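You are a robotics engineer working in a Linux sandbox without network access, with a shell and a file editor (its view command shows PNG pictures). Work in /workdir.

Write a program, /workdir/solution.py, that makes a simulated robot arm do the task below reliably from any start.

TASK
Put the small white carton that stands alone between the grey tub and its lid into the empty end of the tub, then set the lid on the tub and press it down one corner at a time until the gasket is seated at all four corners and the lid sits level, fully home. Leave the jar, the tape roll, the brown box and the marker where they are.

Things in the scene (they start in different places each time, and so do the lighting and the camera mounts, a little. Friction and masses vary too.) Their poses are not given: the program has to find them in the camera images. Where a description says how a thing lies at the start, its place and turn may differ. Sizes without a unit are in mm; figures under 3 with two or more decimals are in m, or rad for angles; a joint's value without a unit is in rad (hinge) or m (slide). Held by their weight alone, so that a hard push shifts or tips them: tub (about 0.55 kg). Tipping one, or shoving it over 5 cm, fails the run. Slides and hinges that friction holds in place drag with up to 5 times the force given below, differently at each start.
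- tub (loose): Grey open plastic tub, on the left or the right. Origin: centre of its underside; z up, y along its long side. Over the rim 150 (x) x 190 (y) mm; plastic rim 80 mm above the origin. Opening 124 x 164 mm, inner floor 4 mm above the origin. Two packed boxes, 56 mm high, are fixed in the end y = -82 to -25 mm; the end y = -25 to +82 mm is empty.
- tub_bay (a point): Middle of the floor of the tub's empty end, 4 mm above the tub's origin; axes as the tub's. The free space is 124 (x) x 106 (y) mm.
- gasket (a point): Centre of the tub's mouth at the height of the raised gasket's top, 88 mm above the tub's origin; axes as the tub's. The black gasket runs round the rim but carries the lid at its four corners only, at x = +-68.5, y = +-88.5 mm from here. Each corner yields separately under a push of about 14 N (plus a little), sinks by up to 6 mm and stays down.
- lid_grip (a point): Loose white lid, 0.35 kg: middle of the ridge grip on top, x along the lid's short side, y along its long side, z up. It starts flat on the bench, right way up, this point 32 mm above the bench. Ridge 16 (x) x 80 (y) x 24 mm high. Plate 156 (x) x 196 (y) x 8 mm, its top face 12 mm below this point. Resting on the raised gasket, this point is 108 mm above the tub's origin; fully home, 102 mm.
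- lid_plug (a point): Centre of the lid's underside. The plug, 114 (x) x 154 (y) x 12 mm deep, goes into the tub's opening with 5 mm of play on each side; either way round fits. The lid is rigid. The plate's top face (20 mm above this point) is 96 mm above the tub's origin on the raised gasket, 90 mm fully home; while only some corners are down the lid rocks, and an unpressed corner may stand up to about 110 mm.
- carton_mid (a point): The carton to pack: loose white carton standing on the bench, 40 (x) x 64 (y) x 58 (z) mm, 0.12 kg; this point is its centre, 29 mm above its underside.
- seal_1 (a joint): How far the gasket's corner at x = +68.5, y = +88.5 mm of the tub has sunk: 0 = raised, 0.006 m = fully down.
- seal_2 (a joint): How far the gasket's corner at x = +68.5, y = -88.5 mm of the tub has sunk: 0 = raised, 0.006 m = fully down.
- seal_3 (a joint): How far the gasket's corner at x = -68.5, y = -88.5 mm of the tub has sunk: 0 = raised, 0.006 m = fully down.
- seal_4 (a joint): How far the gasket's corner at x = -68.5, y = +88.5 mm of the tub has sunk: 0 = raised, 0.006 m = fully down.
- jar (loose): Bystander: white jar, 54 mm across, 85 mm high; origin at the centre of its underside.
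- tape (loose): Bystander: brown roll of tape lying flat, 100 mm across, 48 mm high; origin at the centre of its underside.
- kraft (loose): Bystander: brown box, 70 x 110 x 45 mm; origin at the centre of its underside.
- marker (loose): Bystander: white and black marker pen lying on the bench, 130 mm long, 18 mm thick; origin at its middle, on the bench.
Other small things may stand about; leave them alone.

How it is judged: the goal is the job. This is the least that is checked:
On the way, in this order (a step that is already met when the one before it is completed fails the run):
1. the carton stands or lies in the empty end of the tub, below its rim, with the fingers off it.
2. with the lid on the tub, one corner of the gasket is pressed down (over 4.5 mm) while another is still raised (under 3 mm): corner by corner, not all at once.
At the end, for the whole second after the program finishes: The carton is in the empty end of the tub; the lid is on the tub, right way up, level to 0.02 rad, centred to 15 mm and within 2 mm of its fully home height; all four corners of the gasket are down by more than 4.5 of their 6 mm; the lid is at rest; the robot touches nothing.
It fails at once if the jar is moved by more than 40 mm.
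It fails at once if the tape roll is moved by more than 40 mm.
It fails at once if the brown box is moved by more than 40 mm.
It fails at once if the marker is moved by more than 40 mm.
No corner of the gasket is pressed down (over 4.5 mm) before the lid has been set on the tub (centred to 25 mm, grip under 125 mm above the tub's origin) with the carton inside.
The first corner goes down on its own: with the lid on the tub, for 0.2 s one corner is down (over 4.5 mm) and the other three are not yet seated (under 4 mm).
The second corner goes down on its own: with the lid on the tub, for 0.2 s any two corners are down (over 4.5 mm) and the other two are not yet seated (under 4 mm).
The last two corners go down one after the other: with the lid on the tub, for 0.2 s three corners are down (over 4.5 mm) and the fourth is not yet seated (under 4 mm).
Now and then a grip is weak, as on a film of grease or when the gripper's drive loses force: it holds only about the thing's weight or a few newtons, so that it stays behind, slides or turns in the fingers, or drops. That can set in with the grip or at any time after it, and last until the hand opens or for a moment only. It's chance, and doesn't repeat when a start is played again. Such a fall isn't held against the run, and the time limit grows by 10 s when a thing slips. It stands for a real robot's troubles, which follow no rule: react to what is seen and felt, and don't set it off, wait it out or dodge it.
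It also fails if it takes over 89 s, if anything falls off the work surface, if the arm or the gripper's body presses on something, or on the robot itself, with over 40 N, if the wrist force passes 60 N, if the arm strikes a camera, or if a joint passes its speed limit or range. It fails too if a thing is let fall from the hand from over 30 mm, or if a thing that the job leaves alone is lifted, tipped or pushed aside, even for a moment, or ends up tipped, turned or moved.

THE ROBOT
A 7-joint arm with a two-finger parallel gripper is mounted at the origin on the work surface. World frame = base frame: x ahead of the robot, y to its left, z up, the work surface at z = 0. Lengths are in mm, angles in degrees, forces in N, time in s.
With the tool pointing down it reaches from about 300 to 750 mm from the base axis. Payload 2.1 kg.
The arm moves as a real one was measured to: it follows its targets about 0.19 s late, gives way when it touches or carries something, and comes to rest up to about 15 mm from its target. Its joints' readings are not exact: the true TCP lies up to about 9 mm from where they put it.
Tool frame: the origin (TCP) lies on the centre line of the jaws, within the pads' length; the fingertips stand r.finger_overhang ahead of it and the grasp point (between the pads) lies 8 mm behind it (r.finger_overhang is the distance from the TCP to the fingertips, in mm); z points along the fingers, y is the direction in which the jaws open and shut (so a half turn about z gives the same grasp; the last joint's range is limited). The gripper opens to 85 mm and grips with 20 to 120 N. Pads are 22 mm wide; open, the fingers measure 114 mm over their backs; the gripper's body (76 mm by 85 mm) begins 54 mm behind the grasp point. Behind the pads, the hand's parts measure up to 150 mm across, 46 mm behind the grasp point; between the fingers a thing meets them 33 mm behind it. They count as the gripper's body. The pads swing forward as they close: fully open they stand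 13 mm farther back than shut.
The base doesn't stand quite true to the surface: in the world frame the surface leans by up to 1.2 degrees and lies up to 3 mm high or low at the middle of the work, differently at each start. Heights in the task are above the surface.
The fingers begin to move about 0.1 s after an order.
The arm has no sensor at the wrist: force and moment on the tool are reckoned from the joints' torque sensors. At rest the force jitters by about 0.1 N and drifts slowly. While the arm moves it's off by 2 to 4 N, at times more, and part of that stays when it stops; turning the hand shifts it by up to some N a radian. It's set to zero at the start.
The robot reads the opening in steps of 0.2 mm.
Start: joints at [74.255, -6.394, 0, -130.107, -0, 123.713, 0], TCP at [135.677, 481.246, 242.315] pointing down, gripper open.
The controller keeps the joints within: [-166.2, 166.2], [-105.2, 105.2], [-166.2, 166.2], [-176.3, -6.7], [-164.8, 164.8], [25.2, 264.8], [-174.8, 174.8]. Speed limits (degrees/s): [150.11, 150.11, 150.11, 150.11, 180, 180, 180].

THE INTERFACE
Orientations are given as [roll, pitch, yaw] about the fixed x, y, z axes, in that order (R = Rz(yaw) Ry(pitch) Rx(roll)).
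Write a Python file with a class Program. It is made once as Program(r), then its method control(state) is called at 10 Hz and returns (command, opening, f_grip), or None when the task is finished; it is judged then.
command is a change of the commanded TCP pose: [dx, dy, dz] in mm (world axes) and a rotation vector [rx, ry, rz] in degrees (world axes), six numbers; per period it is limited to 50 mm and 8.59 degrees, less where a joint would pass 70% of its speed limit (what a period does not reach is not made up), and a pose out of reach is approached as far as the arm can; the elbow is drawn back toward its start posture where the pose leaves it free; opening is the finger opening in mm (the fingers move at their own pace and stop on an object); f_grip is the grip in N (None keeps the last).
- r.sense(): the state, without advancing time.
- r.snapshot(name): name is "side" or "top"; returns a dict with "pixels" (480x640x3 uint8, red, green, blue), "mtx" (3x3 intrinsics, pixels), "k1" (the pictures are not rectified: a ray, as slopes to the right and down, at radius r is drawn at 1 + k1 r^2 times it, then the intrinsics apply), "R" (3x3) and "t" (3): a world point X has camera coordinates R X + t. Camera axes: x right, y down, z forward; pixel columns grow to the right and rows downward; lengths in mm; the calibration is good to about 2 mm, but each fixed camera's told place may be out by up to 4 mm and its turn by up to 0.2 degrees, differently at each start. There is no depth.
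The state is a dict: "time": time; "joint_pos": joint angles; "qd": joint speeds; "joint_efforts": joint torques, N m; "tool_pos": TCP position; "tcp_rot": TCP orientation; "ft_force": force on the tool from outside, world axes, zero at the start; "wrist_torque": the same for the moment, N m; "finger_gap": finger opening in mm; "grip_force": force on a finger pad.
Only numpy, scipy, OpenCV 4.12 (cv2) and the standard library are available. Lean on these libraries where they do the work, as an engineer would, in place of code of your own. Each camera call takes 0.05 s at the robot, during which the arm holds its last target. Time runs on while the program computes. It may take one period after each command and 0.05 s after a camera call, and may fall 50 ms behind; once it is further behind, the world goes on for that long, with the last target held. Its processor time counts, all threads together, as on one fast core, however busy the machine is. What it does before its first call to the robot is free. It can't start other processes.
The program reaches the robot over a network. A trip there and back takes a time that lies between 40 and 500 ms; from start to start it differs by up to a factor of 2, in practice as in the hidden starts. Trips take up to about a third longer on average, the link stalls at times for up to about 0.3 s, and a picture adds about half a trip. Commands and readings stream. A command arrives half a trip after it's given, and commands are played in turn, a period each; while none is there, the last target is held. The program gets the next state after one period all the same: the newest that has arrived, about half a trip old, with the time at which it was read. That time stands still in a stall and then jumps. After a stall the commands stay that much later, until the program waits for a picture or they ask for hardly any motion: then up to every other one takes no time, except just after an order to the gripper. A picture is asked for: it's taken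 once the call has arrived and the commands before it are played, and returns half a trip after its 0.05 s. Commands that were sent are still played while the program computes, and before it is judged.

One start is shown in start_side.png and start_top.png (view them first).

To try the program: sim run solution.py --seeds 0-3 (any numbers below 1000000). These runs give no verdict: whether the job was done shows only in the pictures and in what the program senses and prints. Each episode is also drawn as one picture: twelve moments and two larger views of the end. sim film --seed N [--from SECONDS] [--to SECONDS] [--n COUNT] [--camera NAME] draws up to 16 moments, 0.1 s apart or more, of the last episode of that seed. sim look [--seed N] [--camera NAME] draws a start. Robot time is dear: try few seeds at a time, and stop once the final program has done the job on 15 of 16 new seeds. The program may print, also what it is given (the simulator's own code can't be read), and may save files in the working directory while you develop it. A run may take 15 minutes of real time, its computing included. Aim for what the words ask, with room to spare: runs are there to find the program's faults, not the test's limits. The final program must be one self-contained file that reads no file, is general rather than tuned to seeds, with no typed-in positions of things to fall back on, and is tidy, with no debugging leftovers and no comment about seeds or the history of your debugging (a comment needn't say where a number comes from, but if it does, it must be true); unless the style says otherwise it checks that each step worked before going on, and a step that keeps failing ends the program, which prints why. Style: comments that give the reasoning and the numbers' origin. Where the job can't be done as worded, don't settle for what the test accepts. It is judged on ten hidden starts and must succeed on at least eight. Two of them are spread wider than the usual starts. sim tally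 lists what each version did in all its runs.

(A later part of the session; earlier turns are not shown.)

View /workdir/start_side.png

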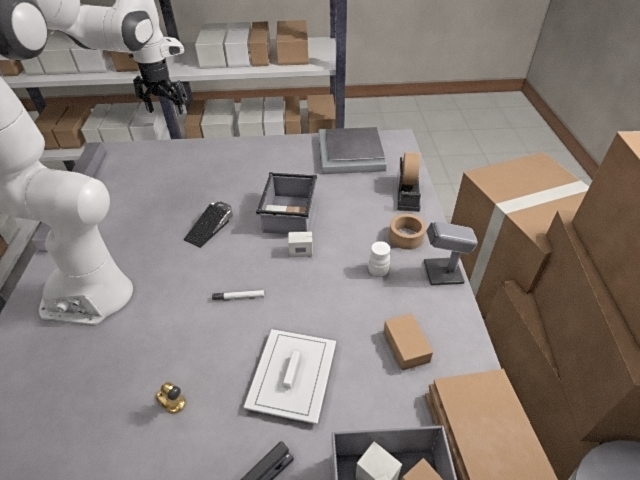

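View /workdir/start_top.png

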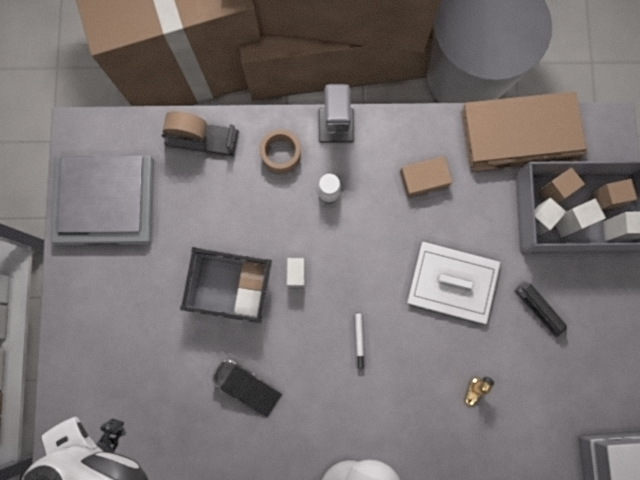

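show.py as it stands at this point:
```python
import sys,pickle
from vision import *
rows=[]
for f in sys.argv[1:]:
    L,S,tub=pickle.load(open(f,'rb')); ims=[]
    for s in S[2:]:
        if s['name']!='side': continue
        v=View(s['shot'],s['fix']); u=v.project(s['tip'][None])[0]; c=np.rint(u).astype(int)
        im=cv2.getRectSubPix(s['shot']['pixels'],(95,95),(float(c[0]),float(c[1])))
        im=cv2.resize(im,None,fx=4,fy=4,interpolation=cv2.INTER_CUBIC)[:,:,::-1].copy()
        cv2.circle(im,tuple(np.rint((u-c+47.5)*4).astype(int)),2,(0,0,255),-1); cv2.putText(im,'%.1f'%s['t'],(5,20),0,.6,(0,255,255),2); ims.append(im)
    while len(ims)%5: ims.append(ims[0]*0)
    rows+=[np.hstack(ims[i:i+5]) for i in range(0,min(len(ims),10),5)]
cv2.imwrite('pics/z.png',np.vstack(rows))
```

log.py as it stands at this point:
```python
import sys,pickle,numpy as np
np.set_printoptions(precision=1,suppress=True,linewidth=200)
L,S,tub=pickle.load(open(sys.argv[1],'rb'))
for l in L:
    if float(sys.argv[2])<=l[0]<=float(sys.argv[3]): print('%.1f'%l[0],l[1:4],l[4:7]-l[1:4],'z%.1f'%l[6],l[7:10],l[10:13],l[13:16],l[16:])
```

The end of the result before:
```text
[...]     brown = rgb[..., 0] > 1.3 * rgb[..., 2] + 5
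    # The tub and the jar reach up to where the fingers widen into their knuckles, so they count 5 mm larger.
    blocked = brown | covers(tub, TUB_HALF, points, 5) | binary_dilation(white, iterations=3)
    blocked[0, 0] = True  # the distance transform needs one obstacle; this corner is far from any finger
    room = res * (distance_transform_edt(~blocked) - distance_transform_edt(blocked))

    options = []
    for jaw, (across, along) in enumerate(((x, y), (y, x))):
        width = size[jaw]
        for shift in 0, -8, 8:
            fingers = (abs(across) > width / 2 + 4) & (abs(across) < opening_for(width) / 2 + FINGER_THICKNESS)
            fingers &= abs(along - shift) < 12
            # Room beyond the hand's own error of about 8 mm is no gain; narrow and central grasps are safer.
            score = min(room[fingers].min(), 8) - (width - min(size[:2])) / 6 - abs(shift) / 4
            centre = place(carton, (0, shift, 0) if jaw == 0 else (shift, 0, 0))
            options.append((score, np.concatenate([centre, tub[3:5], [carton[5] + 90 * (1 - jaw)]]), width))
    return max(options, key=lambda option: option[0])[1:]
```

View /workdir/pics/film_42_9.png

```bash
cd /workdir && python3 show.py data/r_519930342.pk; python3 log.py data/r_519930342.pk 40 62; python3 -c "
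import pickle
L,S,tub=pickle.load(open('data/r_519930342.pk','rb')); print(tub,[(s['name'],round(s['t'],1)) for s in S])"
```

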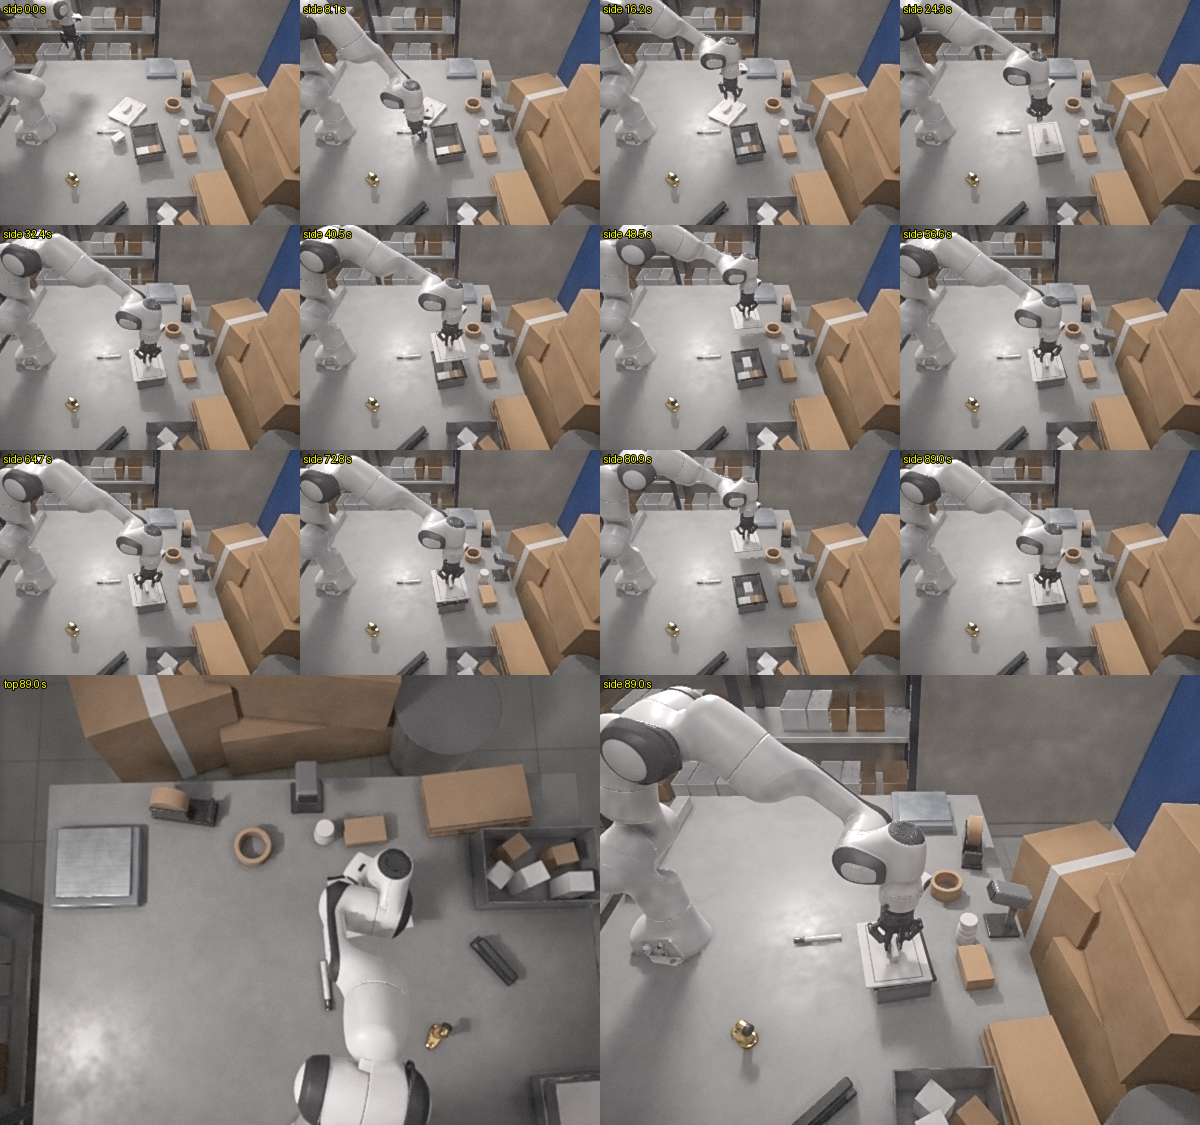

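```text
40.1 [580.3 -62.5 152.1] [  1.7 -63.  -20.2] z131.9 [-2.   0.4  0. ] [ 2.7 -0.1 -0. ] [-0.6 -0.4 -3.5] [14.9 63.2]
40.2 [580.2 -22.  152.1] [   1.8 -101.6  -11.7] z140.3 [-1.   0.2  0. ] [ 2.6 -0.1  0.1] [-0.4 -1.  -3.4] [14.9 63.2]
40.3 [580.   22.2 152.1] [   2.9 -137.5   -8.5] z143.5 [0. 0. 0.] [ 2.4 -0.3  0.2] [-1.1 -2.1 -3.4] [14.9 63.2]
40.4 [579.8  66.3 152.1] [   4.5 -162.    -9.4] z142.6 [0. 0. 0.] [ 2.5 -0.6  0.1] [-0.1 -2.8 -3.1] [14.9 63.2]
40.5 [579.7 106.9 152.1] [   6.2 -169.2  -11.7] z140.4 [0. 0. 0.] [ 2.7 -0.9  0.1] [-1.2 -2.1 -3.1] [14.9 63.2]
40.6 [579.5 140.3 152.1] [   7.7 -158.5  -13. ] z139.0 [0. 0. 0.] [ 2.8 -1.2  0.2] [ 1.1 -1.  -4. ] [14.9 63.2]
40.7 [579.4 163.  152.1] [   7.2 -132.1  -12.8] z139.2 [0. 0. 0.] [ 2.9 -1.3  0.4] [ 0.   0.5 -4.3] [14.9 63.2]
40.8 [579.4 171.3 152.1] [  3.2 -92.7 -12.2] z139.8 [0. 0. 0.] [ 2.9 -1.3  0.6] [-1.2  1.5 -4.4] [14.9 63.2]
40.9 [579.4 171.3 152.1] [ -1.9 -51.2 -10.3] z141.7 [0. 0. 0.] [ 2.7 -1.2  0.7] [-1.6  1.3 -3.8] [14.9 63.2]
41.0 [579.4 171.3 152.1] [ -5.9 -19.2  -7.8] z144.2 [0. 0. 0.] [ 2.5 -1.2  0.8] [-1.9  2.3 -3.8] [14.9 63.2]
41.1 [579.4 171.3 152.1] [-7.8  0.8 -6.3] z145.7 [0. 0. 0.] [ 2.4 -1.1  0.8] [ 0.1  2.6 -2.8] [14.9 63.2]
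41.2 [579.5 162.9 152.1] [-4.9 12.8 -8. ] z144.1 [0. 0. 0.] [ 2.4 -1.1  0.3] [-0.1  1.1 -3.3] [14.9 63.2]
41.5 [579.6 140.1 152.1] [-4.2 33.6 -8.4] z143.7 [0. 0. 0.] [ 2.5 -0.9  0.1] [-0.7  0.8 -4. ] [14.9 63.2]
41.6 [579.7 106.5 152.1] [-4.1 66.7 -8.4] z143.7 [0. 0. 0.] [ 2.5 -0.9  0.1] [-0.8  1.6 -4.1] [14.9 63.2]
41.7 [579.9  65.8 152.1] [ -3.9 105.8  -8.5] z143.6 [0. 0. 0.] [ 2.5 -0.9 -0. ] [-0.7  2.2 -3.5] [14.9 63.2]
41.8 [580.1  21.4 152.1] [ -1.8 141.8  -8.8] z143.3 [0. 0. 0.] [ 2.6 -0.7 -0.2] [-0.3  3.1 -3.5] [14.9 63.2]
41.9 [580.4 -23.  152.1] [  1.9 165.6 -10.2] z141.9 [0. 0. 0.] [ 2.7 -0.4 -0.2] [-0.6  2.9 -3. ] [14.9 63.2]
42.0 [580.5 -63.8 152.1] [  5.5 171.7 -12.4] z139.7 [0. 0. 0.] [ 3.  -0.  -0.3] [-0.3  3.4 -4.6] [14.9 63.1]
42.1 [580.7 -97.4 152.1] [  7.7 159.6 -13.7] z138.4 [0. 0. 0.] [ 3.4  0.3 -0.4] [ 0.9  1.1 -4.6] [14.9 63.1]
42.2 [ 580.8 -120.2  152.1] [  8.  132.  -13.5] z138.5 [0. 0. 0.] [ 3.6  0.5 -0.5] [ 0.6  0.9 -4.3] [14.9 63.2]
42.3 [ 580.9 -128.6  152.1] [  6.6  91.5 -12.6] z139.5 [0. 0. 0.] [ 3.7  0.7 -0.7] [ 0.5  0.2 -3.5] [14.9 63.2]
42.4 [ 580.9 -128.6  152.1] [  2.5  49.4 -12.2] z139.9 [0. 0. 0.] [ 3.8  0.8 -0.8] [-1.1 -1.1 -4.3] [14.9 63.2]
42.5 [ 580.9 -128.6  152.1] [ -2.3  17.7 -11.7] z140.3 [0. 0. 0.] [ 3.8  0.7 -0.9] [ 0.5 -1.4 -4.6] [14.9 63.2]
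42.6 [ 580.9 -128.6  152.1] [ -5.3  -1.2 -10.8] z141.2 [0. 0. 0.] [ 3.7  0.7 -1. ] [-1.5 -2.  -4.3] [14.9 63.2]
42.7 [ 580.9 -128.6  152.1] [ -5.9  -7.4 -10.1] z141.9 [0. 0. 0.] [ 3.6  0.6 -0.9] [-0.4  0.4 -4.2] [14.9 63.2]
42.8 [ 583.5 -127.4  151.9] [-7.  -3.6 -9.9] z142.0 [0. 0. 0.] [ 3.6  0.6 -0.5] [-0.1  0.8 -4.6] [14.9 63.2]
43.1 [ 583.2 -127.5  145.9] [-6.6 -3.2 -3.9] z142.0 [ 1.6 -0.4  0. ] [ 3.5  0.5 -0.5] [ 0.7  0.1 -4.2] [14.9 63.2]
43.2 [ 582.9 -127.5  139.9] [-6.3 -3.1  2.1] z142.0 [ 3.3 -0.7  0. ] [ 3.5  0.5 -0.5] [ 0.7 -0.  -4.2] [14.9 63.2]
43.3 [ 582.7 -127.6  133.9] [-5.7 -2.8  8.3] z142.3 [ 4.9 -1.1  0. ] [ 3.5  0.5 -0.4] [ 0.4  0.3 -4.3] [14.9 63.2]
43.4 [ 582.6 -127.6  132.1] [-5.4 -2.  10. ] z142.2 [ 4.9 -1.1  0. ] [ 3.5  0.5 -0.4] [-0.1  0.4 -3.4] [14.9 63.2]
43.5 [ 582.5 -127.6  130.3] [-5.8 -1.3  9.6] z140.0 [ 4.9 -1.1  0. ] [ 3.7  0.4 -0.3] [-0.   0.3 -3.8] [14.9 63.2]
43.6 [ 582.4 -127.6  128.5] [-6.4 -0.8  6.9] z135.5 [ 6.9 -0.6 -0.2] [ 4.   0.3 -0.3] [ 0.3 -0.  -4. ] [14.9 63.2]
43.7 [ 582.3 -127.7  126.7] [-6.2 -0.7  3.4] z130.1 [ 8.9 -0.5 -0.2] [ 4.2  0.2 -0.2] [-0.2  0.2 -3.8] [14.9 63.2]
43.8 [ 582.2 -127.7  124.9] [-5.8 -0.6  0.8] z125.7 [ 9.8 -0.5 -0.3] [ 4.3  0.2 -0.2] [-0.9 -0.  -3.4] [14.9 63.2]
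43.9 [ 582.1 -127.7  123.2] [-5.1 -0.3 -0.1] z123.0 [ 9.9 -0.6 -0.3] [ 4.4  0.2 -0.2] [-1.   0.6 -4. ] [14.9 63.2]
44.0 [ 582.  -127.7  121.4] [-3.6  0.1  0.2] z121.6 [ 9.2 -0.9 -0.2] [ 4.4  0.2 -0.1] [-0.  -0.3 -4.5] [14.9 63.2]
44.1 [ 582.  -127.7  119.6] [-1.8  0.6  1. ] z120.5 [ 8.  -1.3 -0.1] [ 4.3  0.2 -0. ] [-0.1  0.5 -4.2] [14.9 63.2]
44.2 [ 581.9 -127.8  117.8] [-0.6  0.9  1.4] z119.1 [ 7.8 -1.4 -0.2] [4.3 0.2 0. ] [-0.4  0.1 -4.2] [14.9 63.2]
44.3 [ 581.8 -127.8  116. ] [-0.2  0.9  1.4] z117.4 [ 8.5 -1.4 -0.2] [4.3 0.2 0. ] [-0.5  0.4 -4.6] [14.9 63.2]
44.4 [ 581.7 -127.8  114.2] [-0.1  0.5  1.4] z115.6 [ 9.2 -1.2 -0.2] [ 4.3  0.2 -0. ] [ 0.2 -0.1 -3.8] [14.9 63.2]
44.5 [ 581.6 -127.8  112.4] [ 0.  -0.   1.6] z114.0 [ 9.6 -0.9 -0.2] [ 4.3  0.2 -0.1] [-0.5 -0.  -3.5] [14.9 63.2]
44.6 [ 581.5 -127.8  110.6] [ 0.3 -0.4  1.9] z112.4 [ 9.3 -0.7 -0.2] [ 4.3  0.2 -0.1] [ 0.2  0.4 -3.4] [14.9 63.2]
44.7 [ 581.4 -127.9  108.8] [ 0.6 -0.4  2.1] z110.8 [ 8.4 -0.8 -0.2] [ 4.3  0.1 -0.1] [ 0.3  0.3 -3.9] [14.9 63.2]
44.8 [ 581.3 -127.9  107. ] [ 1.  -0.1  1.9] z108.8 [ 7.6 -1.  -0.2] [ 4.3  0.1 -0.1] [ 0.2  0.8 -3.2] [14.9 63.2]
44.9 [ 581.3 -127.9  105.2] [1.4 0.4 1.8] z107.0 [ 7.4 -1.4 -0.1] [ 4.3  0.1 -0. ] [ 0.7  0.9 -3.1] [14.9 63.2]
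45.0 [ 581.2 -127.9  103.4] [1.7 0.6 1.9] z105.2 [ 7.5 -1.6 -0.2] [4.3 0.1 0. ] [ 0.2  0.9 -2.7] [14.9 63.2]
45.1 [ 581.1 -127.9  101.6] [1.9 0.5 2.1] z103.6 [ 7.7 -1.5 -0.2] [ 4.3  0.1 -0. ] [-0.6  0.6 -2.9] [14.9 63.2]
45.2 [ 581.  -128.    99.8] [2.  0.  2.3] z102.1 [ 7.5 -1.1 -0.1] [ 4.3  0.1 -0. ] [-0.6  0.2 -2.8] [14.9 63.2]
45.3 [ 580.9 -128.    98. ] [ 2.2 -0.4  2.5] z100.5 [ 6.9 -0.7 -0.1] [ 4.3  0.  -0.1] [-0.  -0.  -1.9] [14.9 63.1]
45.4 [ 580.8 -128.    96.2] [ 2.4 -0.6  3.6] z99.8 [ 6.2 -0.6 -0.1] [ 4.3  0.  -0.1] [-0.9 -0.2  0.3] [14.9 63.2]
45.5 [ 580.9 -128.    96.9] [ 2.4 -0.5  2.9] z99.8 [0. 0. 0.] [ 4.2  0.  -0.1] [-0.6 -0.5  0.4] [14.9 63.2]
45.6 [ 580.9 -128.    96.9] [ 2.3 -0.6  2.6] z99.6 [0. 0. 0.] [ 4.2 -0.  -0.1] [-1.1 -0.9  1.1] [14.9 63.1]
45.7 [ 580.9 -128.    96.9] [ 2.3 -0.6  2.2] z99.2 [0. 0. 0.] [ 4.2 -0.  -0.1] [-1.4 -1.   2.6] [14.9 63.1]
45.8 [ 580.9 -128.   101. ] [ 2.1 -0.7 -2.5] z98.5 [-1.6  0.4  0. ] [ 4.1  0.  -0.1] [-1.9 -0.5  5.4] [14.9 63.4]
46.1 [ 580.9 -128.   111.2] [  2.1  -0.7 -12.8] z98.5 [-3.3  0.7  0. ] [ 3.8  0.1 -0.1] [-1.  -0.7  4.3] [14.9 63.1]
46.2 [ 580.9 -128.   124.5] [  2.1  -0.7 -26. ] z98.5 [-4.9  1.1  0. ] [ 3.8  0.1 -0.1] [-0.7 -0.7  4. ] [14.9 63.1]
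46.3 [ 580.9 -128.   137.8] [  2.   -0.5 -39. ] z98.8 [-4.9  1.1  0. ] [ 3.8  0.1 -0.1] [ 0.  -0.3  2. ] [14.9 63. ]
46.4 [ 580.9 -128.   148. ] [  2.   -0.3 -48. ] z99.9 [-4.9  1.1  0. ] [ 3.7  0.1 -0.1] [-0.3 -0.4 -3.6] [14.9 62.9]
46.5 [ 580.9 -128.   152.1] [  1.8  -0.2 -49.7] z102.4 [-4.9  1.1  0. ] [ 3.5  0.1 -0.1] [-0.1 -0.2 -5.3] [14.9 62.9]
46.6 [ 580.8 -119.6  152.1] [  2.4  -8.7 -43.5] z108.6 [-3.9  0.9  0. ] [ 3.3  0.2 -0.1] [-1.2  0.3 -4.9] [14.9 62.9]
46.7 [580.7 -96.9 152.1] [  2.1 -31.2 -31.7] z120.3 [-2.9  0.6  0. ] [ 3.1  0.3 -0.1] [ 0.1  0.4 -5. ] [14.9 62.9]
46.8 [580.6 -63.3 152.1] [  1.5 -64.4 -20.1] z132.0 [-2.   0.4  0. ] [ 2.9  0.3 -0.1] [-0.9  0.2 -5. ] [14.9 62.9]
46.9 [580.4 -22.6 152.1] [   1.6 -103.1  -11.8] z140.3 [-1.   0.2  0. ] [ 2.7  0.3 -0. ] [-0.9 -1.1 -2.9] [14.9 62.9]
47.0 [580.2  21.7 152.1] [   2.8 -139.3   -8.6] z143.4 [0. 0. 0.] [2.6 0.1 0.2] [-0.3 -2.5 -3.4] [14.9 63. ]
47.1 [580.   66.  152.1] [   4.4 -163.9   -9.5] z142.5 [0. 0. 0.] [ 2.6 -0.2  0.2] [ 0.3 -2.2 -2.5] [14.9 62.9]
47.2 [579.8 106.7 152.1] [   6.2 -171.2  -11.7] z140.3 [0. 0. 0.] [ 2.8 -0.5  0.2] [ 0.2 -2.1 -4.4] [14.9 62.9]
47.3 [579.6 140.2 152.1] [   7.9 -160.3  -13.1] z139.0 [0. 0. 0.] [ 2.9 -0.8  0.3] [ 0.4 -0.7 -4.5] [14.9 62.9]
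47.4 [579.5 162.9 152.1] [   7.5 -133.4  -12.9] z139.2 [0. 0. 0.] [ 2.9 -1.1  0.5] [ 1.7 -0.4 -3.7] [14.9 62.9]
47.5 [579.5 171.3 152.1] [  3.5 -93.3 -12.3] z139.8 [0. 0. 0.] [ 2.9 -1.2  0.6] [-0.4  0.9 -4.2] [14.9 62.9]
47.6 [579.5 171.3 152.1] [ -1.7 -51.5 -10.4] z141.6 [0. 0. 0.] [ 2.7 -1.2  0.8] [-0.1  2.4 -3.4] [14.9 62.9]
47.7 [579.5 171.3 152.1] [ -5.7 -19.3  -7.9] z144.1 [0. 0. 0.] [ 2.5 -1.1  0.8] [-0.   1.8 -4.9] [14.9 62.9]
47.8 [579.5 171.3 152.1] [-7.7  0.8 -6.4] z145.7 [0. 0. 0.] [ 2.4 -1.1  0.8] [-0.8  2.1 -3.8] [14.9 62.9]
47.9 [579.5 162.9 152.1] [-4.9 12.8 -8. ] z144.1 [0. 0. 0.] [ 2.4 -1.1  0.3] [-0.8  0.8 -3.9] [14.9 62.9]
48.2 [579.6 140.1 152.1] [-4.2 33.6 -8.4] z143.7 [0. 0. 0.] [ 2.5 -0.9  0.1] [-0.4  0.5 -3.9] [14.9 62.9]
48.3 [579.8 106.5 152.1] [-4.1 66.7 -8.4] z143.7 [0. 0. 0.] [ 2.5 -0.9  0.1] [-0.5  1.  -3.7] [14.9 62.9]
48.4 [579.9  65.7 152.1] [ -3.8 105.8  -8.5] z143.6 [0. 0. 0.] [ 2.6 -0.8 -0. ] [-0.9  2.1 -3.5] [14.9 62.9]
48.5 [580.1  21.3 152.1] [ -1.8 141.7  -8.8] z143.3 [0. 0. 0.] [ 2.6 -0.6 -0.3] [-1.3  3.1 -3.4] [14.9 62.9]
48.6 [580.3 -23.1 152.1] [  2.  165.8 -10.2] z141.9 [0. 0. 0.] [ 2.7 -0.3 -0.3] [-0.5  2.9 -2.6] [14.9 62.9]
48.7 [580.5 -63.8 152.1] [  5.5 173.3 -12.4] z139.7 [0. 0. 0.] [ 3.  -0.  -0.3] [-1.5  2.2 -4.7] [14.9 62.9]
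48.8 [580.7 -97.4 152.1] [  7.6 163.  -13.7] z138.4 [0. 0. 0.] [ 3.4  0.3 -0.4] [ 0.5  1.6 -5.5] [14.9 62.9]
48.9 [ 580.8 -120.2  152.1] [  8.  136.3 -13.6] z138.5 [0. 0. 0.] [ 3.6  0.5 -0.6] [-0.8  1.  -4.3] [14.9 62.9]
49.0 [ 580.8 -128.6  152.1] [  6.8  95.8 -12.6] z139.5 [0. 0. 0.] [ 3.7  0.7 -0.7] [ 0.6 -0.5 -3.9] [14.9 62.9]
49.1 [ 580.8 -128.6  152.1] [  3.   52.9 -12.1] z139.9 [0. 0. 0.] [ 3.7  0.8 -0.8] [ 0.3 -0.4 -4.2] [14.9 62.9]
49.2 [ 580.8 -128.6  152.1] [ -2.   20.  -11.7] z140.3 [0. 0. 0.] [ 3.8  0.7 -0.9] [-0.2 -1.4 -4.9] [14.9 62.9]
49.3 [ 580.8 -128.6  152.1] [ -5.2  -0.4 -10.8] z141.2 [0. 0. 0.] [ 3.7  0.7 -1. ] [-0.6 -1.1 -4.1] [14.9 62.9]
49.4 [ 580.8 -128.6  152.1] [ -6.   -7.7 -10.1] z142.0 [0. 0. 0.] [ 3.6  0.6 -0.9] [-1.2 -0.4 -4.3] [14.9 62.9]
49.5 [ 583.5 -127.8  151.9] [-7.3 -3.5 -9.8] z142.1 [0. 0. 0.] [ 3.6  0.6 -0.4] [-1.3  0.4 -3.5] [14.9 62.9]
49.8 [ 583.2 -127.8  145.9] [-6.9 -2.9 -3.8] z142.1 [ 1.6 -0.4  0. ] [ 3.5  0.5 -0.4] [-0.6 -0.  -3.8] [14.9 62.9]
49.9 [ 583.  -127.9  139.9] [-6.6 -2.8  2.2] z142.1 [ 3.3 -0.7  0. ] [ 3.5  0.5 -0.4] [-0.8 -0.2 -3.8] [14.9 62.9]
50.0 [ 582.7 -128.   133.9] [-6.  -2.6  8.4] z142.4 [ 4.9 -1.1  0. ] [ 3.5  0.5 -0.4] [-0.9 -0.1 -3.5] [14.9 62.9]
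50.1 [ 582.6 -128.   132.1] [-5.7 -2.  10. ] z142.2 [ 4.9 -1.1  0. ] [ 3.5  0.5 -0.3] [-0.6  0.1 -3.3] [14.9 62.9]
50.2 [ 582.5 -128.   130.3] [-6.1 -1.3  9.4] z139.8 [ 4.9 -1.1  0. ] [ 3.7  0.4 -0.3] [-1.  -0.  -2.4] [14.9 62.9]
50.3 [ 582.4 -128.   128.5] [-6.6 -0.9  6.5] z135.1 [ 6.9 -0.6 -0.2] [ 4.   0.3 -0.2] [-0.4  0.3 -3.3] [14.9 62.9]
50.4 [ 582.3 -128.   126.7] [-6.3 -0.8  2.9] z129.7 [ 8.9 -0.4 -0.2] [ 4.2  0.2 -0.2] [-0.3  0.3 -3.9] [14.9 62.9]
50.5 [ 582.2 -128.1  125. ] [-5.8 -0.7  0.5] z125.4 [ 9.8 -0.4 -0.3] [ 4.4  0.2 -0.2] [-0.7  0.4 -3.4] [14.9 62.9]
50.6 [ 582.1 -128.1  123.2] [-5.  -0.4 -0.3] z122.9 [ 9.8 -0.5 -0.3] [ 4.4  0.2 -0.1] [-1.   1.2 -3.7] [14.9 62.9]
50.7 [ 582.1 -128.1  121.4] [-3.4  0.1  0.1] z121.5 [ 9.1 -0.8 -0.2] [ 4.4  0.2 -0.1] [-0.7  1.2 -3.5] [14.9 62.9]
50.8 [ 582.  -128.1  119.6] [-1.8  0.5  0.8] z120.4 [ 7.9 -1.2 -0.1] [4.3 0.2 0. ] [-1.9  0.9 -3.7] [14.9 62.9]
50.9 [ 581.9 -128.1  117.8] [-0.6  0.8  1.2] z119.0 [ 7.7 -1.3 -0.2] [4.3 0.2 0.1] [-0.9 -0.  -4.2] [14.9 62.9]
51.0 [ 581.8 -128.2  116. ] [-0.3  0.7  1.2] z117.2 [ 8.5 -1.2 -0.2] [4.3 0.2 0.1] [-0.4  0.2 -3.8] [14.9 62.9]
51.1 [ 581.7 -128.2  114.2] [-0.1  0.4  1.3] z115.5 [ 9.2 -1.  -0.2] [4.3 0.2 0. ] [-0.8 -0.4 -3.7] [14.9 62.9]
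51.2 [ 581.6 -128.2  112.4] [ 0.  -0.1  1.5] z113.9 [ 9.6 -0.7 -0.3] [ 4.3  0.2 -0. ] [-0.8 -0.2 -4.4] [14.9 62.9]
51.3 [ 581.5 -128.2  110.6] [ 0.2 -0.5  1.7] z112.3 [ 9.2 -0.5 -0.2] [ 4.3  0.2 -0. ] [-0.3 -0.3 -4. ] [14.9 62.9]
51.4 [ 581.4 -128.2  108.8] [ 0.6 -0.4  1.8] z110.5 [ 8.3 -0.7 -0.2] [ 4.3  0.2 -0. ] [-0.4  0.2 -3.2] [14.9 62.9]
51.5 [ 581.4 -128.3  107. ] [1.  0.  1.7] z108.7 [ 7.6 -1.  -0.2] [4.3 0.1 0. ] [-0.9  0.6 -3.7] [14.9 62.9]
51.6 [ 581.3 -128.3  105.2] [1.3 0.4 1.7] z106.8 [ 7.4 -1.3 -0.1] [4.3 0.1 0.1] [-0.7  0.  -3.1] [14.9 62.9]
51.7 [ 581.2 -128.3  103.4] [1.6 0.6 1.7] z105.1 [ 7.5 -1.4 -0.2] [4.3 0.1 0.1] [-0.7  0.2 -3.2] [14.9 62.9]
51.8 [ 581.1 -128.3  101.6] [1.8 0.3 1.9] z103.5 [ 7.7 -1.2 -0.2] [4.3 0.1 0. ] [-1.4  0.6 -3.5] [14.9 62.9]
51.9 [ 581.  -128.3   99.8] [ 2.  -0.2  2.2] z102.0 [ 7.5 -0.8 -0.2] [ 4.3  0.1 -0. ] [-1.   0.1 -3.1] [14.9 62.9]
52.0 [ 580.9 -128.4   98. ] [ 2.1 -0.6  2.4] z100.4 [ 6.9 -0.4 -0.1] [ 4.3  0.1 -0. ] [-0.6 -0.  -2. ] [14.9 62.8]
52.1 [ 580.8 -128.4   96.2] [ 2.3 -0.7  3.7] z99.9 [ 6.2 -0.3 -0.1] [ 4.3  0.  -0.1] [-1.8 -0.3  0.1] [14.9 62.9]
52.2 [ 580.7 -128.4   94.4] [ 2.4 -0.6  5.5] z99.9 [ 5.7 -0.5 -0.1] [ 4.3  0.  -0.1] [-1.7 -0.5 -0.2] [14.9 63. ]
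52.3 [ 580.9 -128.4   96.7] [ 2.3 -0.7  2.9] z99.6 [0. 0. 0.] [ 4.2  0.  -0.1] [-2.2 -0.7  1. ] [14.9 62.9]
52.4 [ 580.9 -128.4   96.7] [ 2.2 -0.7  2.5] z99.2 [0. 0. 0.] [ 4.2  0.  -0.1] [-2.  -0.3  1.9] [14.9 62.9]
52.5 [ 580.9 -128.4   96.7] [ 2.5 -0.8  2.2] z98.9 [0. 0. 0.] [ 4.1  0.  -0.1] [-2.1 -0.3  2.7] [14.9 63. ]
52.6 [ 580.9 -128.4  100. ] [ 2.3 -0.8 -1.5] z98.4 [-1.2  0.3  0. ] [ 4.   0.  -0.1] [-1.8 -0.   4. ] [14.9 63.1]
53.0 [ 580.9 -128.4  108.6] [  2.3  -0.8 -10.2] z98.4 [-2.4  0.5  0. ] [ 3.8  0.1 -0.1] [-1.7  0.   3.4] [14.9 63. ]
53.1 [ 580.9 -128.4  120.8] [  2.3  -0.8 -22.4] z98.4 [-3.7  0.8  0. ] [ 3.8  0.1 -0.1] [-1.6 -0.1  3.1] [14.9 63. ]
53.2 [ 580.9 -128.4  134.9] [  2.2  -0.7 -36.2] z98.7 [-4.9  1.1  0. ] [ 3.8  0.1 -0.1] [-0.8  0.1  0.8] [14.9 63. ]
53.3 [ 580.9 -128.4  148.9] [  2.2  -0.5 -49.2] z99.6 [-4.9  1.1  0. ] [ 3.7  0.1 -0.1] [ 0.3 -0.1 -4.2] [14.9 63. ]
53.4 [ 580.9 -128.4  161.1] [  2.2  -0.4 -59.7] z101.4 [-4.9  1.1  0. ] [ 3.6  0.1 -0.1] [-0.6  0.2 -6.1] [14.9 62.9]
53.5 [ 580.9 -128.4  169.7] [  2.8  -0.5 -62.7] z107.0 [-4.9  1.1  0. ] [ 3.3  0.2 -0.1] [-0.  -0.3 -5.7] [14.9 62.9]
53.6 [ 580.9 -128.4  173. ] [  2.3  -0.3 -55.2] z117.8 [-4.9  1.1  0. ] [ 3.1  0.2 -0.1] [-0.3  0.2 -5.6] [14.9 62.9]
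53.7 [ 576.2 -129.9  173. ] [  5.6   1.7 -41.1] z131.9 [0. 0. 0.] [3.  0.2 0. ] [-0.5  0.6 -4.9] [14.9 62.9]
53.8 [ 571.5 -131.4  173. ] [  8.9   3.7 -26.8] z146.2 [0. 0. 0.] [2.9 0.3 0.2] [-0.5  0.9 -4.2] [14.9 62.9]
53.9 [ 571.5 -131.4  167.6] [  7.9   4.2 -10.2] z157.3 [0. 0. 0.] [2.7 0.3 0.2] [-1.3  0.2 -3.1] [14.9 62.9]
54.0 [ 571.5 -131.4  155.6] [7.1 4.  7.4] z163.0 [0. 0. 0.] [2.6 0.3 0.1] [-0.8  0.7 -3.2] [14.9 62.9]
54.1 [ 571.5 -131.4  143.7] [ 6.4  2.6 20.2] z163.9 [0. 0. 0.] [ 2.6  0.3 -0. ] [-0.1  0.6 -3.6] [14.9 62.9]
54.2 [ 571.5 -131.4  138.3] [ 4.6  0.9 24.3] z162.6 [0. 0. 0.] [ 2.8  0.2 -0.2] [-0.5  0.9 -2.6] [14.9 62.9]
54.3 [ 571.5 -131.4  138.3] [ 0.9  0.5 20.7] z159.0 [0. 0. 0.] [ 3.2  0.1 -0.4] [-0.3  0.1 -2.9] [14.9 62.9]
54.4 [ 571.5 -131.4  138.3] [-2.9  1.  13.5] z151.7 [0. 0. 0.] [ 3.7 -0.1 -0.4] [-0.3  0.4 -3. ] [14.9 62.9]
54.5 [ 571.5 -131.4  138.3] [-4.7  1.5  4. ] z142.2 [0. 0. 0.] [ 4.  -0.2 -0.4] [-0.3 -0.2 -4.1] [14.9 62.9]
54.6 [ 571.5 -131.4  138.3] [-5.5  1.9 -3.9] z134.3 [0. 0. 0.] [ 4.2 -0.3 -0.3] [-1.   0.3 -4.3] [14.9 62.9]
54.7 [ 571.5 -131.4  138.3] [-5.5  2.  -7.7] z130.6 [0. 0. 0.] [ 4.3 -0.4 -0.3] [ 0.3 -0.5 -3.6] [14.9 62.9]
54.8 [ 571.2 -131.5  132.3] [-5.   2.1 -2.2] z130.1 [ 1.6 -0.4  0. ] [ 4.3 -0.4 -0.3] [ 0.1 -0.4 -2.9] [14.9 62.9]
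54.9 [ 570.9 -131.5  126.3] [-4.5  2.1  3.8] z130.1 [ 3.2 -0.7  0. ] [ 4.3 -0.3 -0.3] [ 0.2 -0.2 -3.5] [14.9 62.9]
55.0 [ 570.6 -131.6  120.3] [-4.1  2.2  9.8] z130.1 [ 4.9 -1.1  0. ] [ 4.3 -0.3 -0.3] [ 0.1 -0.2 -3.5] [14.9 62.9]
55.1 [ 570.3 -131.7  114.3] [-3.5  2.1 15.7] z130.0 [ 4.9 -1.1  0. ] [ 4.2 -0.3 -0.3] [ 0.  -0.5 -3.3] [14.9 62.9]
55.2 [ 570.1 -131.7  108.3] [-2.3  1.9 19.9] z128.2 [ 4.9 -1.1  0. ] [ 4.1 -0.3 -0.3] [-0.3  0.2 -3.3] [14.9 62.9]
55.3 [ 569.9 -131.8  105.8] [-1.3  1.6 17.8] z123.7 [ 5.9 -1.8 -0. ] [ 4.  -0.3 -0.3] [-0.   0.3 -3. ] [14.9 62.9]
55.4 [ 569.8 -131.8  103.3] [-0.4  1.3 13.9] z117.2 [ 6. -2. -0.] [ 4.1 -0.3 -0.3] [-0.1  0.7 -4.4] [14.9 62.9]
55.5 [ 569.7 -131.8  100.8] [0.1 1.  9.3] z110.1 [ 5.6 -2.  -0. ] [ 4.1 -0.3 -0.3] [-0.7  1.4 -3.4] [14.9 62.9]
55.6 [ 569.6 -131.8   98.3] [0.3 0.8 5.5] z103.8 [ 5.2 -1.9 -0. ] [ 4.2 -0.3 -0.3] [-0.6  0.3 -3.9] [14.9 62.9]
55.7 [ 569.5 -131.9   96.6] [0.6 0.5 3. ] z99.6 [0. 0. 0.] [ 4.2 -0.3 -0.3] [-3.7  1.3  3.1] [14.9 64.1]
55.8 [ 569.5 -131.9   96.6] [0.8 0.4 3.1] z99.7 [0. 0. 0.] [ 4.2 -0.3 -0.3] [-1.7  1.4  0.5] [14.9 63.3]
55.9 [ 569.5 -131.9   96.6] [0.8 0.3 3. ] z99.6 [0. 0. 0.] [ 4.1 -0.3 -0.3] [-2.1  1.2  1. ] [14.9 63.3]
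56.0 [ 569.5 -131.9   96.6] [0.9 0.4 2. ] z98.6 [0. 0. 0.] [ 4.  -0.3 -0.3] [-0.3  1.   0. ] [26.9  0. ]
56.1 [ 569.5 -131.9  102.5] [-0.4  0.6 -5.9] z96.6 [0. 0. 0.] [ 4.  -0.3 -0.3] [-4.3 -0.6  8.3] [39.7  5.3]
56.2 [ 569.5 -131.9  116.4] [ -0.6   0.4 -19.7] z96.8 [0. 0. 0.] [ 4.  -0.3 -0.3] [-0.8  0.7  1.2] [40.   1.2]
56.3 [ 569.5 -131.9  133.1] [ -0.6   0.4 -36.4] z96.8 [0. 0. 0.] [ 3.9 -0.3 -0.3] [-0.9  0.7  1.6] [40.   1.4]
56.4 [ 569.5 -131.9  147.1] [ -0.6   0.4 -50.2] z97.0 [0. 0. 0.] [ 3.9 -0.2 -0.3] [-0.1  0.8 -1.3] [40.   0.1]
56.5 [ 569.5 -131.9  153. ] [  0.3   0.4 -54. ] z99.0 [0. 0. 0.] [ 3.7 -0.2 -0.3] [-0.5  0.4 -3. ] [40.  0.]
56.6 [ 567.3 -128.7  153.4] [  5.1  -2.9 -46.8] z106.6 [0. 0. 0.] [ 3.2  0.  -0.3] [-0.7 -0.  -2.2] [40.  0.]
56.7 [ 560.8 -119.8  154.5] [ 13.1 -12.  -34.5] z120.0 [0. 0. 0.] [ 2.8  0.1 -0.3] [-1.2 -0.  -2.6] [40.  0.]
56.8 [ 550.6 -105.4  156.3] [ 24.1 -26.3 -21.3] z135.0 [0. 0. 0.] [ 2.5  0.2 -0.3] [-0.4 -0.9 -1.3] [40.  0.]
56.9 [536.8 -86.3 158.7] [ 37.5 -44.7 -12.9] z145.9 [0. 0. 0.] [ 2.2  0.3 -0.2] [-0.1 -0.8 -0.9] [40.  0.]
57.0 [520.1 -62.9 161.7] [ 53.3 -65.2 -11. ] z150.6 [0. 0. 0.] [ 2.2  0.2 -0. ] [-0.1 -0.4 -0.8] [40.  0.]
57.1 [500.6 -35.8 165.1] [ 68.  -84.8 -14.6] z150.4 [0. 0. 0.] [ 2.4 -0.   0.2] [ 0.6 -0.6 -0.2] [40.  0.]
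57.2 [478.9  -5.5 168.9] [  80.3 -101.8  -19.8] z149.1 [0. 0. 0.] [ 2.9 -0.4  0.3] [ 0.7 -1.2 -1.6] [40.  0.]
57.3 [455.3  27.5 173. ] [  91.1 -115.2  -23.5] z149.6 [0. 0. 0.] [ 3.5 -0.7  0.3] [ 0.6 -1.3 -1. ] [40.  0.]
57.4 [430.1  62.6 177.4] [ 100.5 -125.1  -24.8] z152.6 [0. 0. 0.] [ 4.  -0.8  0.5] [ 0.5 -1.3 -1.7] [40.  0.]
57.5 [403.7  99.4 182. ] [ 108.5 -132.5  -24.5] z157.5 [0. 0. 0.] [ 4.2 -0.7  0.7] [ 0.1 -0.3 -0.9] [40.  0.]
57.6 [376.7 137.2 186.8] [ 114.3 -137.1  -23.7] z163.1 [0. 0. 0.] [ 4.2 -0.6  0.8] [ 1.2 -0.5 -1.9] [40.  0.]
57.7 [349.2 175.5 191.6] [ 117.5 -139.5  -22.9] z168.7 [0. 0. 0.] [ 4.1 -0.6  1. ] [ 0.5 -0.3 -2. ] [40.  0.]
57.8 [321.7 213.8 196.4] [ 119.  -140.   -22.2] z174.2 [0. 0. 0.] [ 3.9 -0.5  1.1] [ 0.8 -0.1 -0.2] [40.  0.]
57.9 [294.6 251.6 201.2] [ 119.  -138.9  -21.8] z179.4 [0. 0. 0.] [ 3.5 -0.5  1.2] [ 0.1 -0.8 -0.4] [40.  0.]
58.0 [268.3 288.3 205.8] [ 117.4 -136.3  -21.5] z184.3 [0. 0. 0.] [ 2.8 -0.4  1.2] [ 1.2  0.3 -0.9] [40.  0.]
58.1 [243.1 323.5 210.2] [ 114.2 -132.6  -21.2] z189.0 [0. 0. 0.] [ 2.1 -0.3  1.2] [ 0.1 -0.9 -1.5] [40.  0.]
58.2 [219.4 356.4 214.3] [ 108.5 -128.   -20.5] z193.9 [0. 0. 0.] [ 1.6 -0.3  1.2] [ 0.5  0.1 -1.1] [40.  0.]
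58.3 [197.7 386.8 218.1] [ 101.4 -122.4  -19.3] z198.9 [0. 0. 0.] [ 1.  -0.2  1.2] [ 0.5  0.9 -0.8] [40.  0.]
58.4 [178.3 413.9 221.5] [  92.6 -116.5  -19. ] z202.5 [0. 0. 0.] [ 0.4 -0.1  1.1] [-0.6  0.1 -1.6] [40.  0.]
58.5 [161.5 437.3 224.5] [  82.9 -109.1  -17.8] z206.7 [0. 0. 0.] [-0.3  0.   1.1] [ 0.1  0.1 -1.1] [40.  0.]
58.6 [147.8 456.4 226.9] [ 72.3 -99.  -14.7] z212.2 [0. 0. 0.] [-0.9 -0.1  1. ] [ 0.2  0.5 -0.8] [40.  0.]
58.7 [137.5 470.7 228.7] [ 59.1 -84.8 -11.1] z217.6 [0. 0. 0.] [-1.2 -0.5  0.8] [ 0.   0.4 -0.7] [40.  0.]
58.8 [131.1 479.7 229.8] [ 44.7 -67.7  -7.8] z222.0 [0. 0. 0.] [-1.2 -1.   0.7] [-0.5 -0.3 -1.3] [40.  0.]
58.9 [128.9 482.8 230.2] [ 30.  -48.6  -5.1] z225.1 [0. 0. 0.] [-1.2 -1.1  0.6] [-0.8  0.4 -0.4] [40.  0.]
59.0 [128.9 482.8 230.2] [ 16.8 -30.1  -3.1] z227.1 [0. 0. 0.] [-1.1 -1.2  0.6] [ 0.7  0.2 -0.8] [40.  0.]
59.1 [128.9 482.8 230.2] [  7.3 -15.7  -2.2] z228.0 [0. 0. 0.] [-0.8 -1.3  0.5] [-0.8 -0.1 -2. ] [40.  0.]
59.2 [128.9 482.8 230.2] [ 1.1 -5.8 -2.4] z227.8 [0. 0. 0.] [-0.5 -1.3  0.5] [ 0.1  0.8 -1.2] [40.  0.]
59.3 [128.9 482.8 230.2] [ 0.3  0.4 -3.8] z226.4 [0. 0. 0.] [-0.2 -1.3  0.2] [-1.2 -0.  -1. ] [40.  0.]
59.9 [131.1 479.7 229.8] [-2.4  3.6 -3.3] z226.5 [0. 0. 0.] [ 0.1 -1.2  0.3] [-0.4  0.7 -1.1] [40.  0.]
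60.0 [137.6 470.7 228.8] [-9.  12.6 -2.3] z226.5 [0. 0. 0.] [ 0.1 -1.2  0.3] [-0.6  0.6 -1.1] [40.  0.]
60.1 [148.  456.4 227.1] [-19.   26.7  -0.4] z226.7 [0. 0. 0.] [ 0.1 -1.2  0.3] [-0.9  1.1 -1.5] [40.  0.]
60.2 [161.8 437.3 224.9] [-32.1  45.3   2.3] z227.2 [0. 0. 0.] [ 0.1 -1.2  0.2] [-0.7  0.7 -1.3] [46.  0.]
60.3 [178.8 414.  222.1] [-46.1  66.9   5.2] z227.3 [0. 0. 0.] [ 0.3 -1.2 -0.2] [-1.1  0.1  0.4] [46.  0.]
60.4 [198.4 386.9 219. ] [-58.8  88.3   6.3] z225.2 [0. 0. 0.] [ 0.6 -1.  -0.5] [-1.8  1.2 -0.2] [46.  0.]
60.5 [220.3 356.6 215.4] [-68.8 106.7   6.1] z221.5 [0. 0. 0.] [ 0.8 -0.5 -0.6] [-2.1  1.7 -2. ] [46.  0.]
60.6 [244.2 323.6 211.5] [-76.2 121.1   6.2] z217.8 [0. 0. 0.] [ 0.9  0.  -0.6] [-1.   2.7 -0.5] [46.  0.]
60.6 [269.7 288.6 207.4] [-98.5 152.6   9.8] z217.2 [0. 0. 0.] [ 0.9  0.1 -0.6] [-1.8  2.6 -1.2] [46.  0.]
60.8 [296.3 251.9 203.1] [-89.  141.4   9.3] z212.4 [0. 0. 0.] [ 1.4  0.7 -0.7] [-0.9  1.2 -0.8] [46.  0.]
60.9 [323.6 214.1 198.7] [-101.   155.3   12.6] z211.3 [0. 0. 0.] [ 1.7  0.6 -1. ] [-0.3  0.1 -1.1] [46.  0.]
61.0 [351.4 175.8 194.2] [-117.9  174.4   16.2] z210.4 [0. 0. 0.] [ 2.   0.4 -0.9] [-1.5  2.5 -0.6] [46.  0.]
61.1 [379.1 137.6 189.7] [-128.4  186.2   18.5] z208.2 [0. 0. 0.] [ 2.1  0.5 -0.7] [-2.   2.1 -1.1] [46.  0.]
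61.2 [406.5  99.8 185.3] [-130.9  189.5   19.8] z205.1 [0. 0. 0.] [ 2.3  0.5 -0.8] [-1.5  0.9 -1.6] [46.  0.]
61.3 [433.1  63.1 181. ] [-129.1  187.2   20.5] z201.5 [0. 0. 0.] [ 2.5  0.3 -1. ] [-0.8  0.6 -0.8] [46.  0.]
61.4 [458.5  28.  176.9] [-126.8  181.6   21.1] z198.0 [0. 0. 0.] [ 2.5  0.  -1.1] [-0.   1.  -1.3] [46.  0.]
61.5 [482.4  -4.9 173. ] [-125.6  174.2   21.8] z194.8 [0. 0. 0.] [ 2.4 -0.4 -1.2] [ 0.1 -0.4 -1.4] [46.  0.]
61.6 [504.3 -35.2 169.5] [-124.9  165.7   21.5] z191.0 [0. 0. 0.] [ 2.2 -0.8 -1.2] [-0.4 -0.1 -1.9] [46.  0.]
61.7 [524.  -62.3 166.3] [-121.9  156.5   21.3] z187.6 [0. 0. 0.] [ 2.1 -1.2 -1.2] [ 0.3 -0.4 -1.4] [46.  0.]
61.8 [540.9 -85.7 163.6] [-115.3  144.7   21. ] z184.6 [0. 0. 0.] [ 2.  -1.2 -1.1] [-0.7  0.6 -0.6] [46.  0.]
61.9 [ 554.7 -104.8  161.3] [-105.5  128.3   20.2] z181.5 [0. 0. 0.] [ 2.  -0.7 -0.9] [-0.7  0.3 -0.5] [46.  0.]
62.0 [ 565.1 -119.1  159.7] [-93.1 109.8  18.4] z178.1 [0. 0. 0.] [ 2.1 -0.4 -0.9] [-0.2  0.7 -1.2] [46.  0.]
[ 5.84337372e+02 -1.28149626e+02 -9.40349117e-01 -5.62347446e-02
  8.26315287e-01  8.42594788e+00] [('top', 0.0), ('side', 0.1), ('side', 5.5), ('top', 17.0), ('side', 23.0), ('top', 26.3), ('side', 26.5), ('top', 33.9), ('side', 35.5), ('side', 38.9), ('top', 41.2), ('side', 42.8), ('side', 45.8), ('top', 47.9), ('side', 49.5), ('side', 52.6), ('top', 59.3), ('side', 59.5), ('top', 67.3), ('side', 69.0), ('side', 71.9), ('top', 74.0), ('side', 75.6), ('side', 78.8), ('top', 80.9), ('side', 82.5), ('side', 85.6)]
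```

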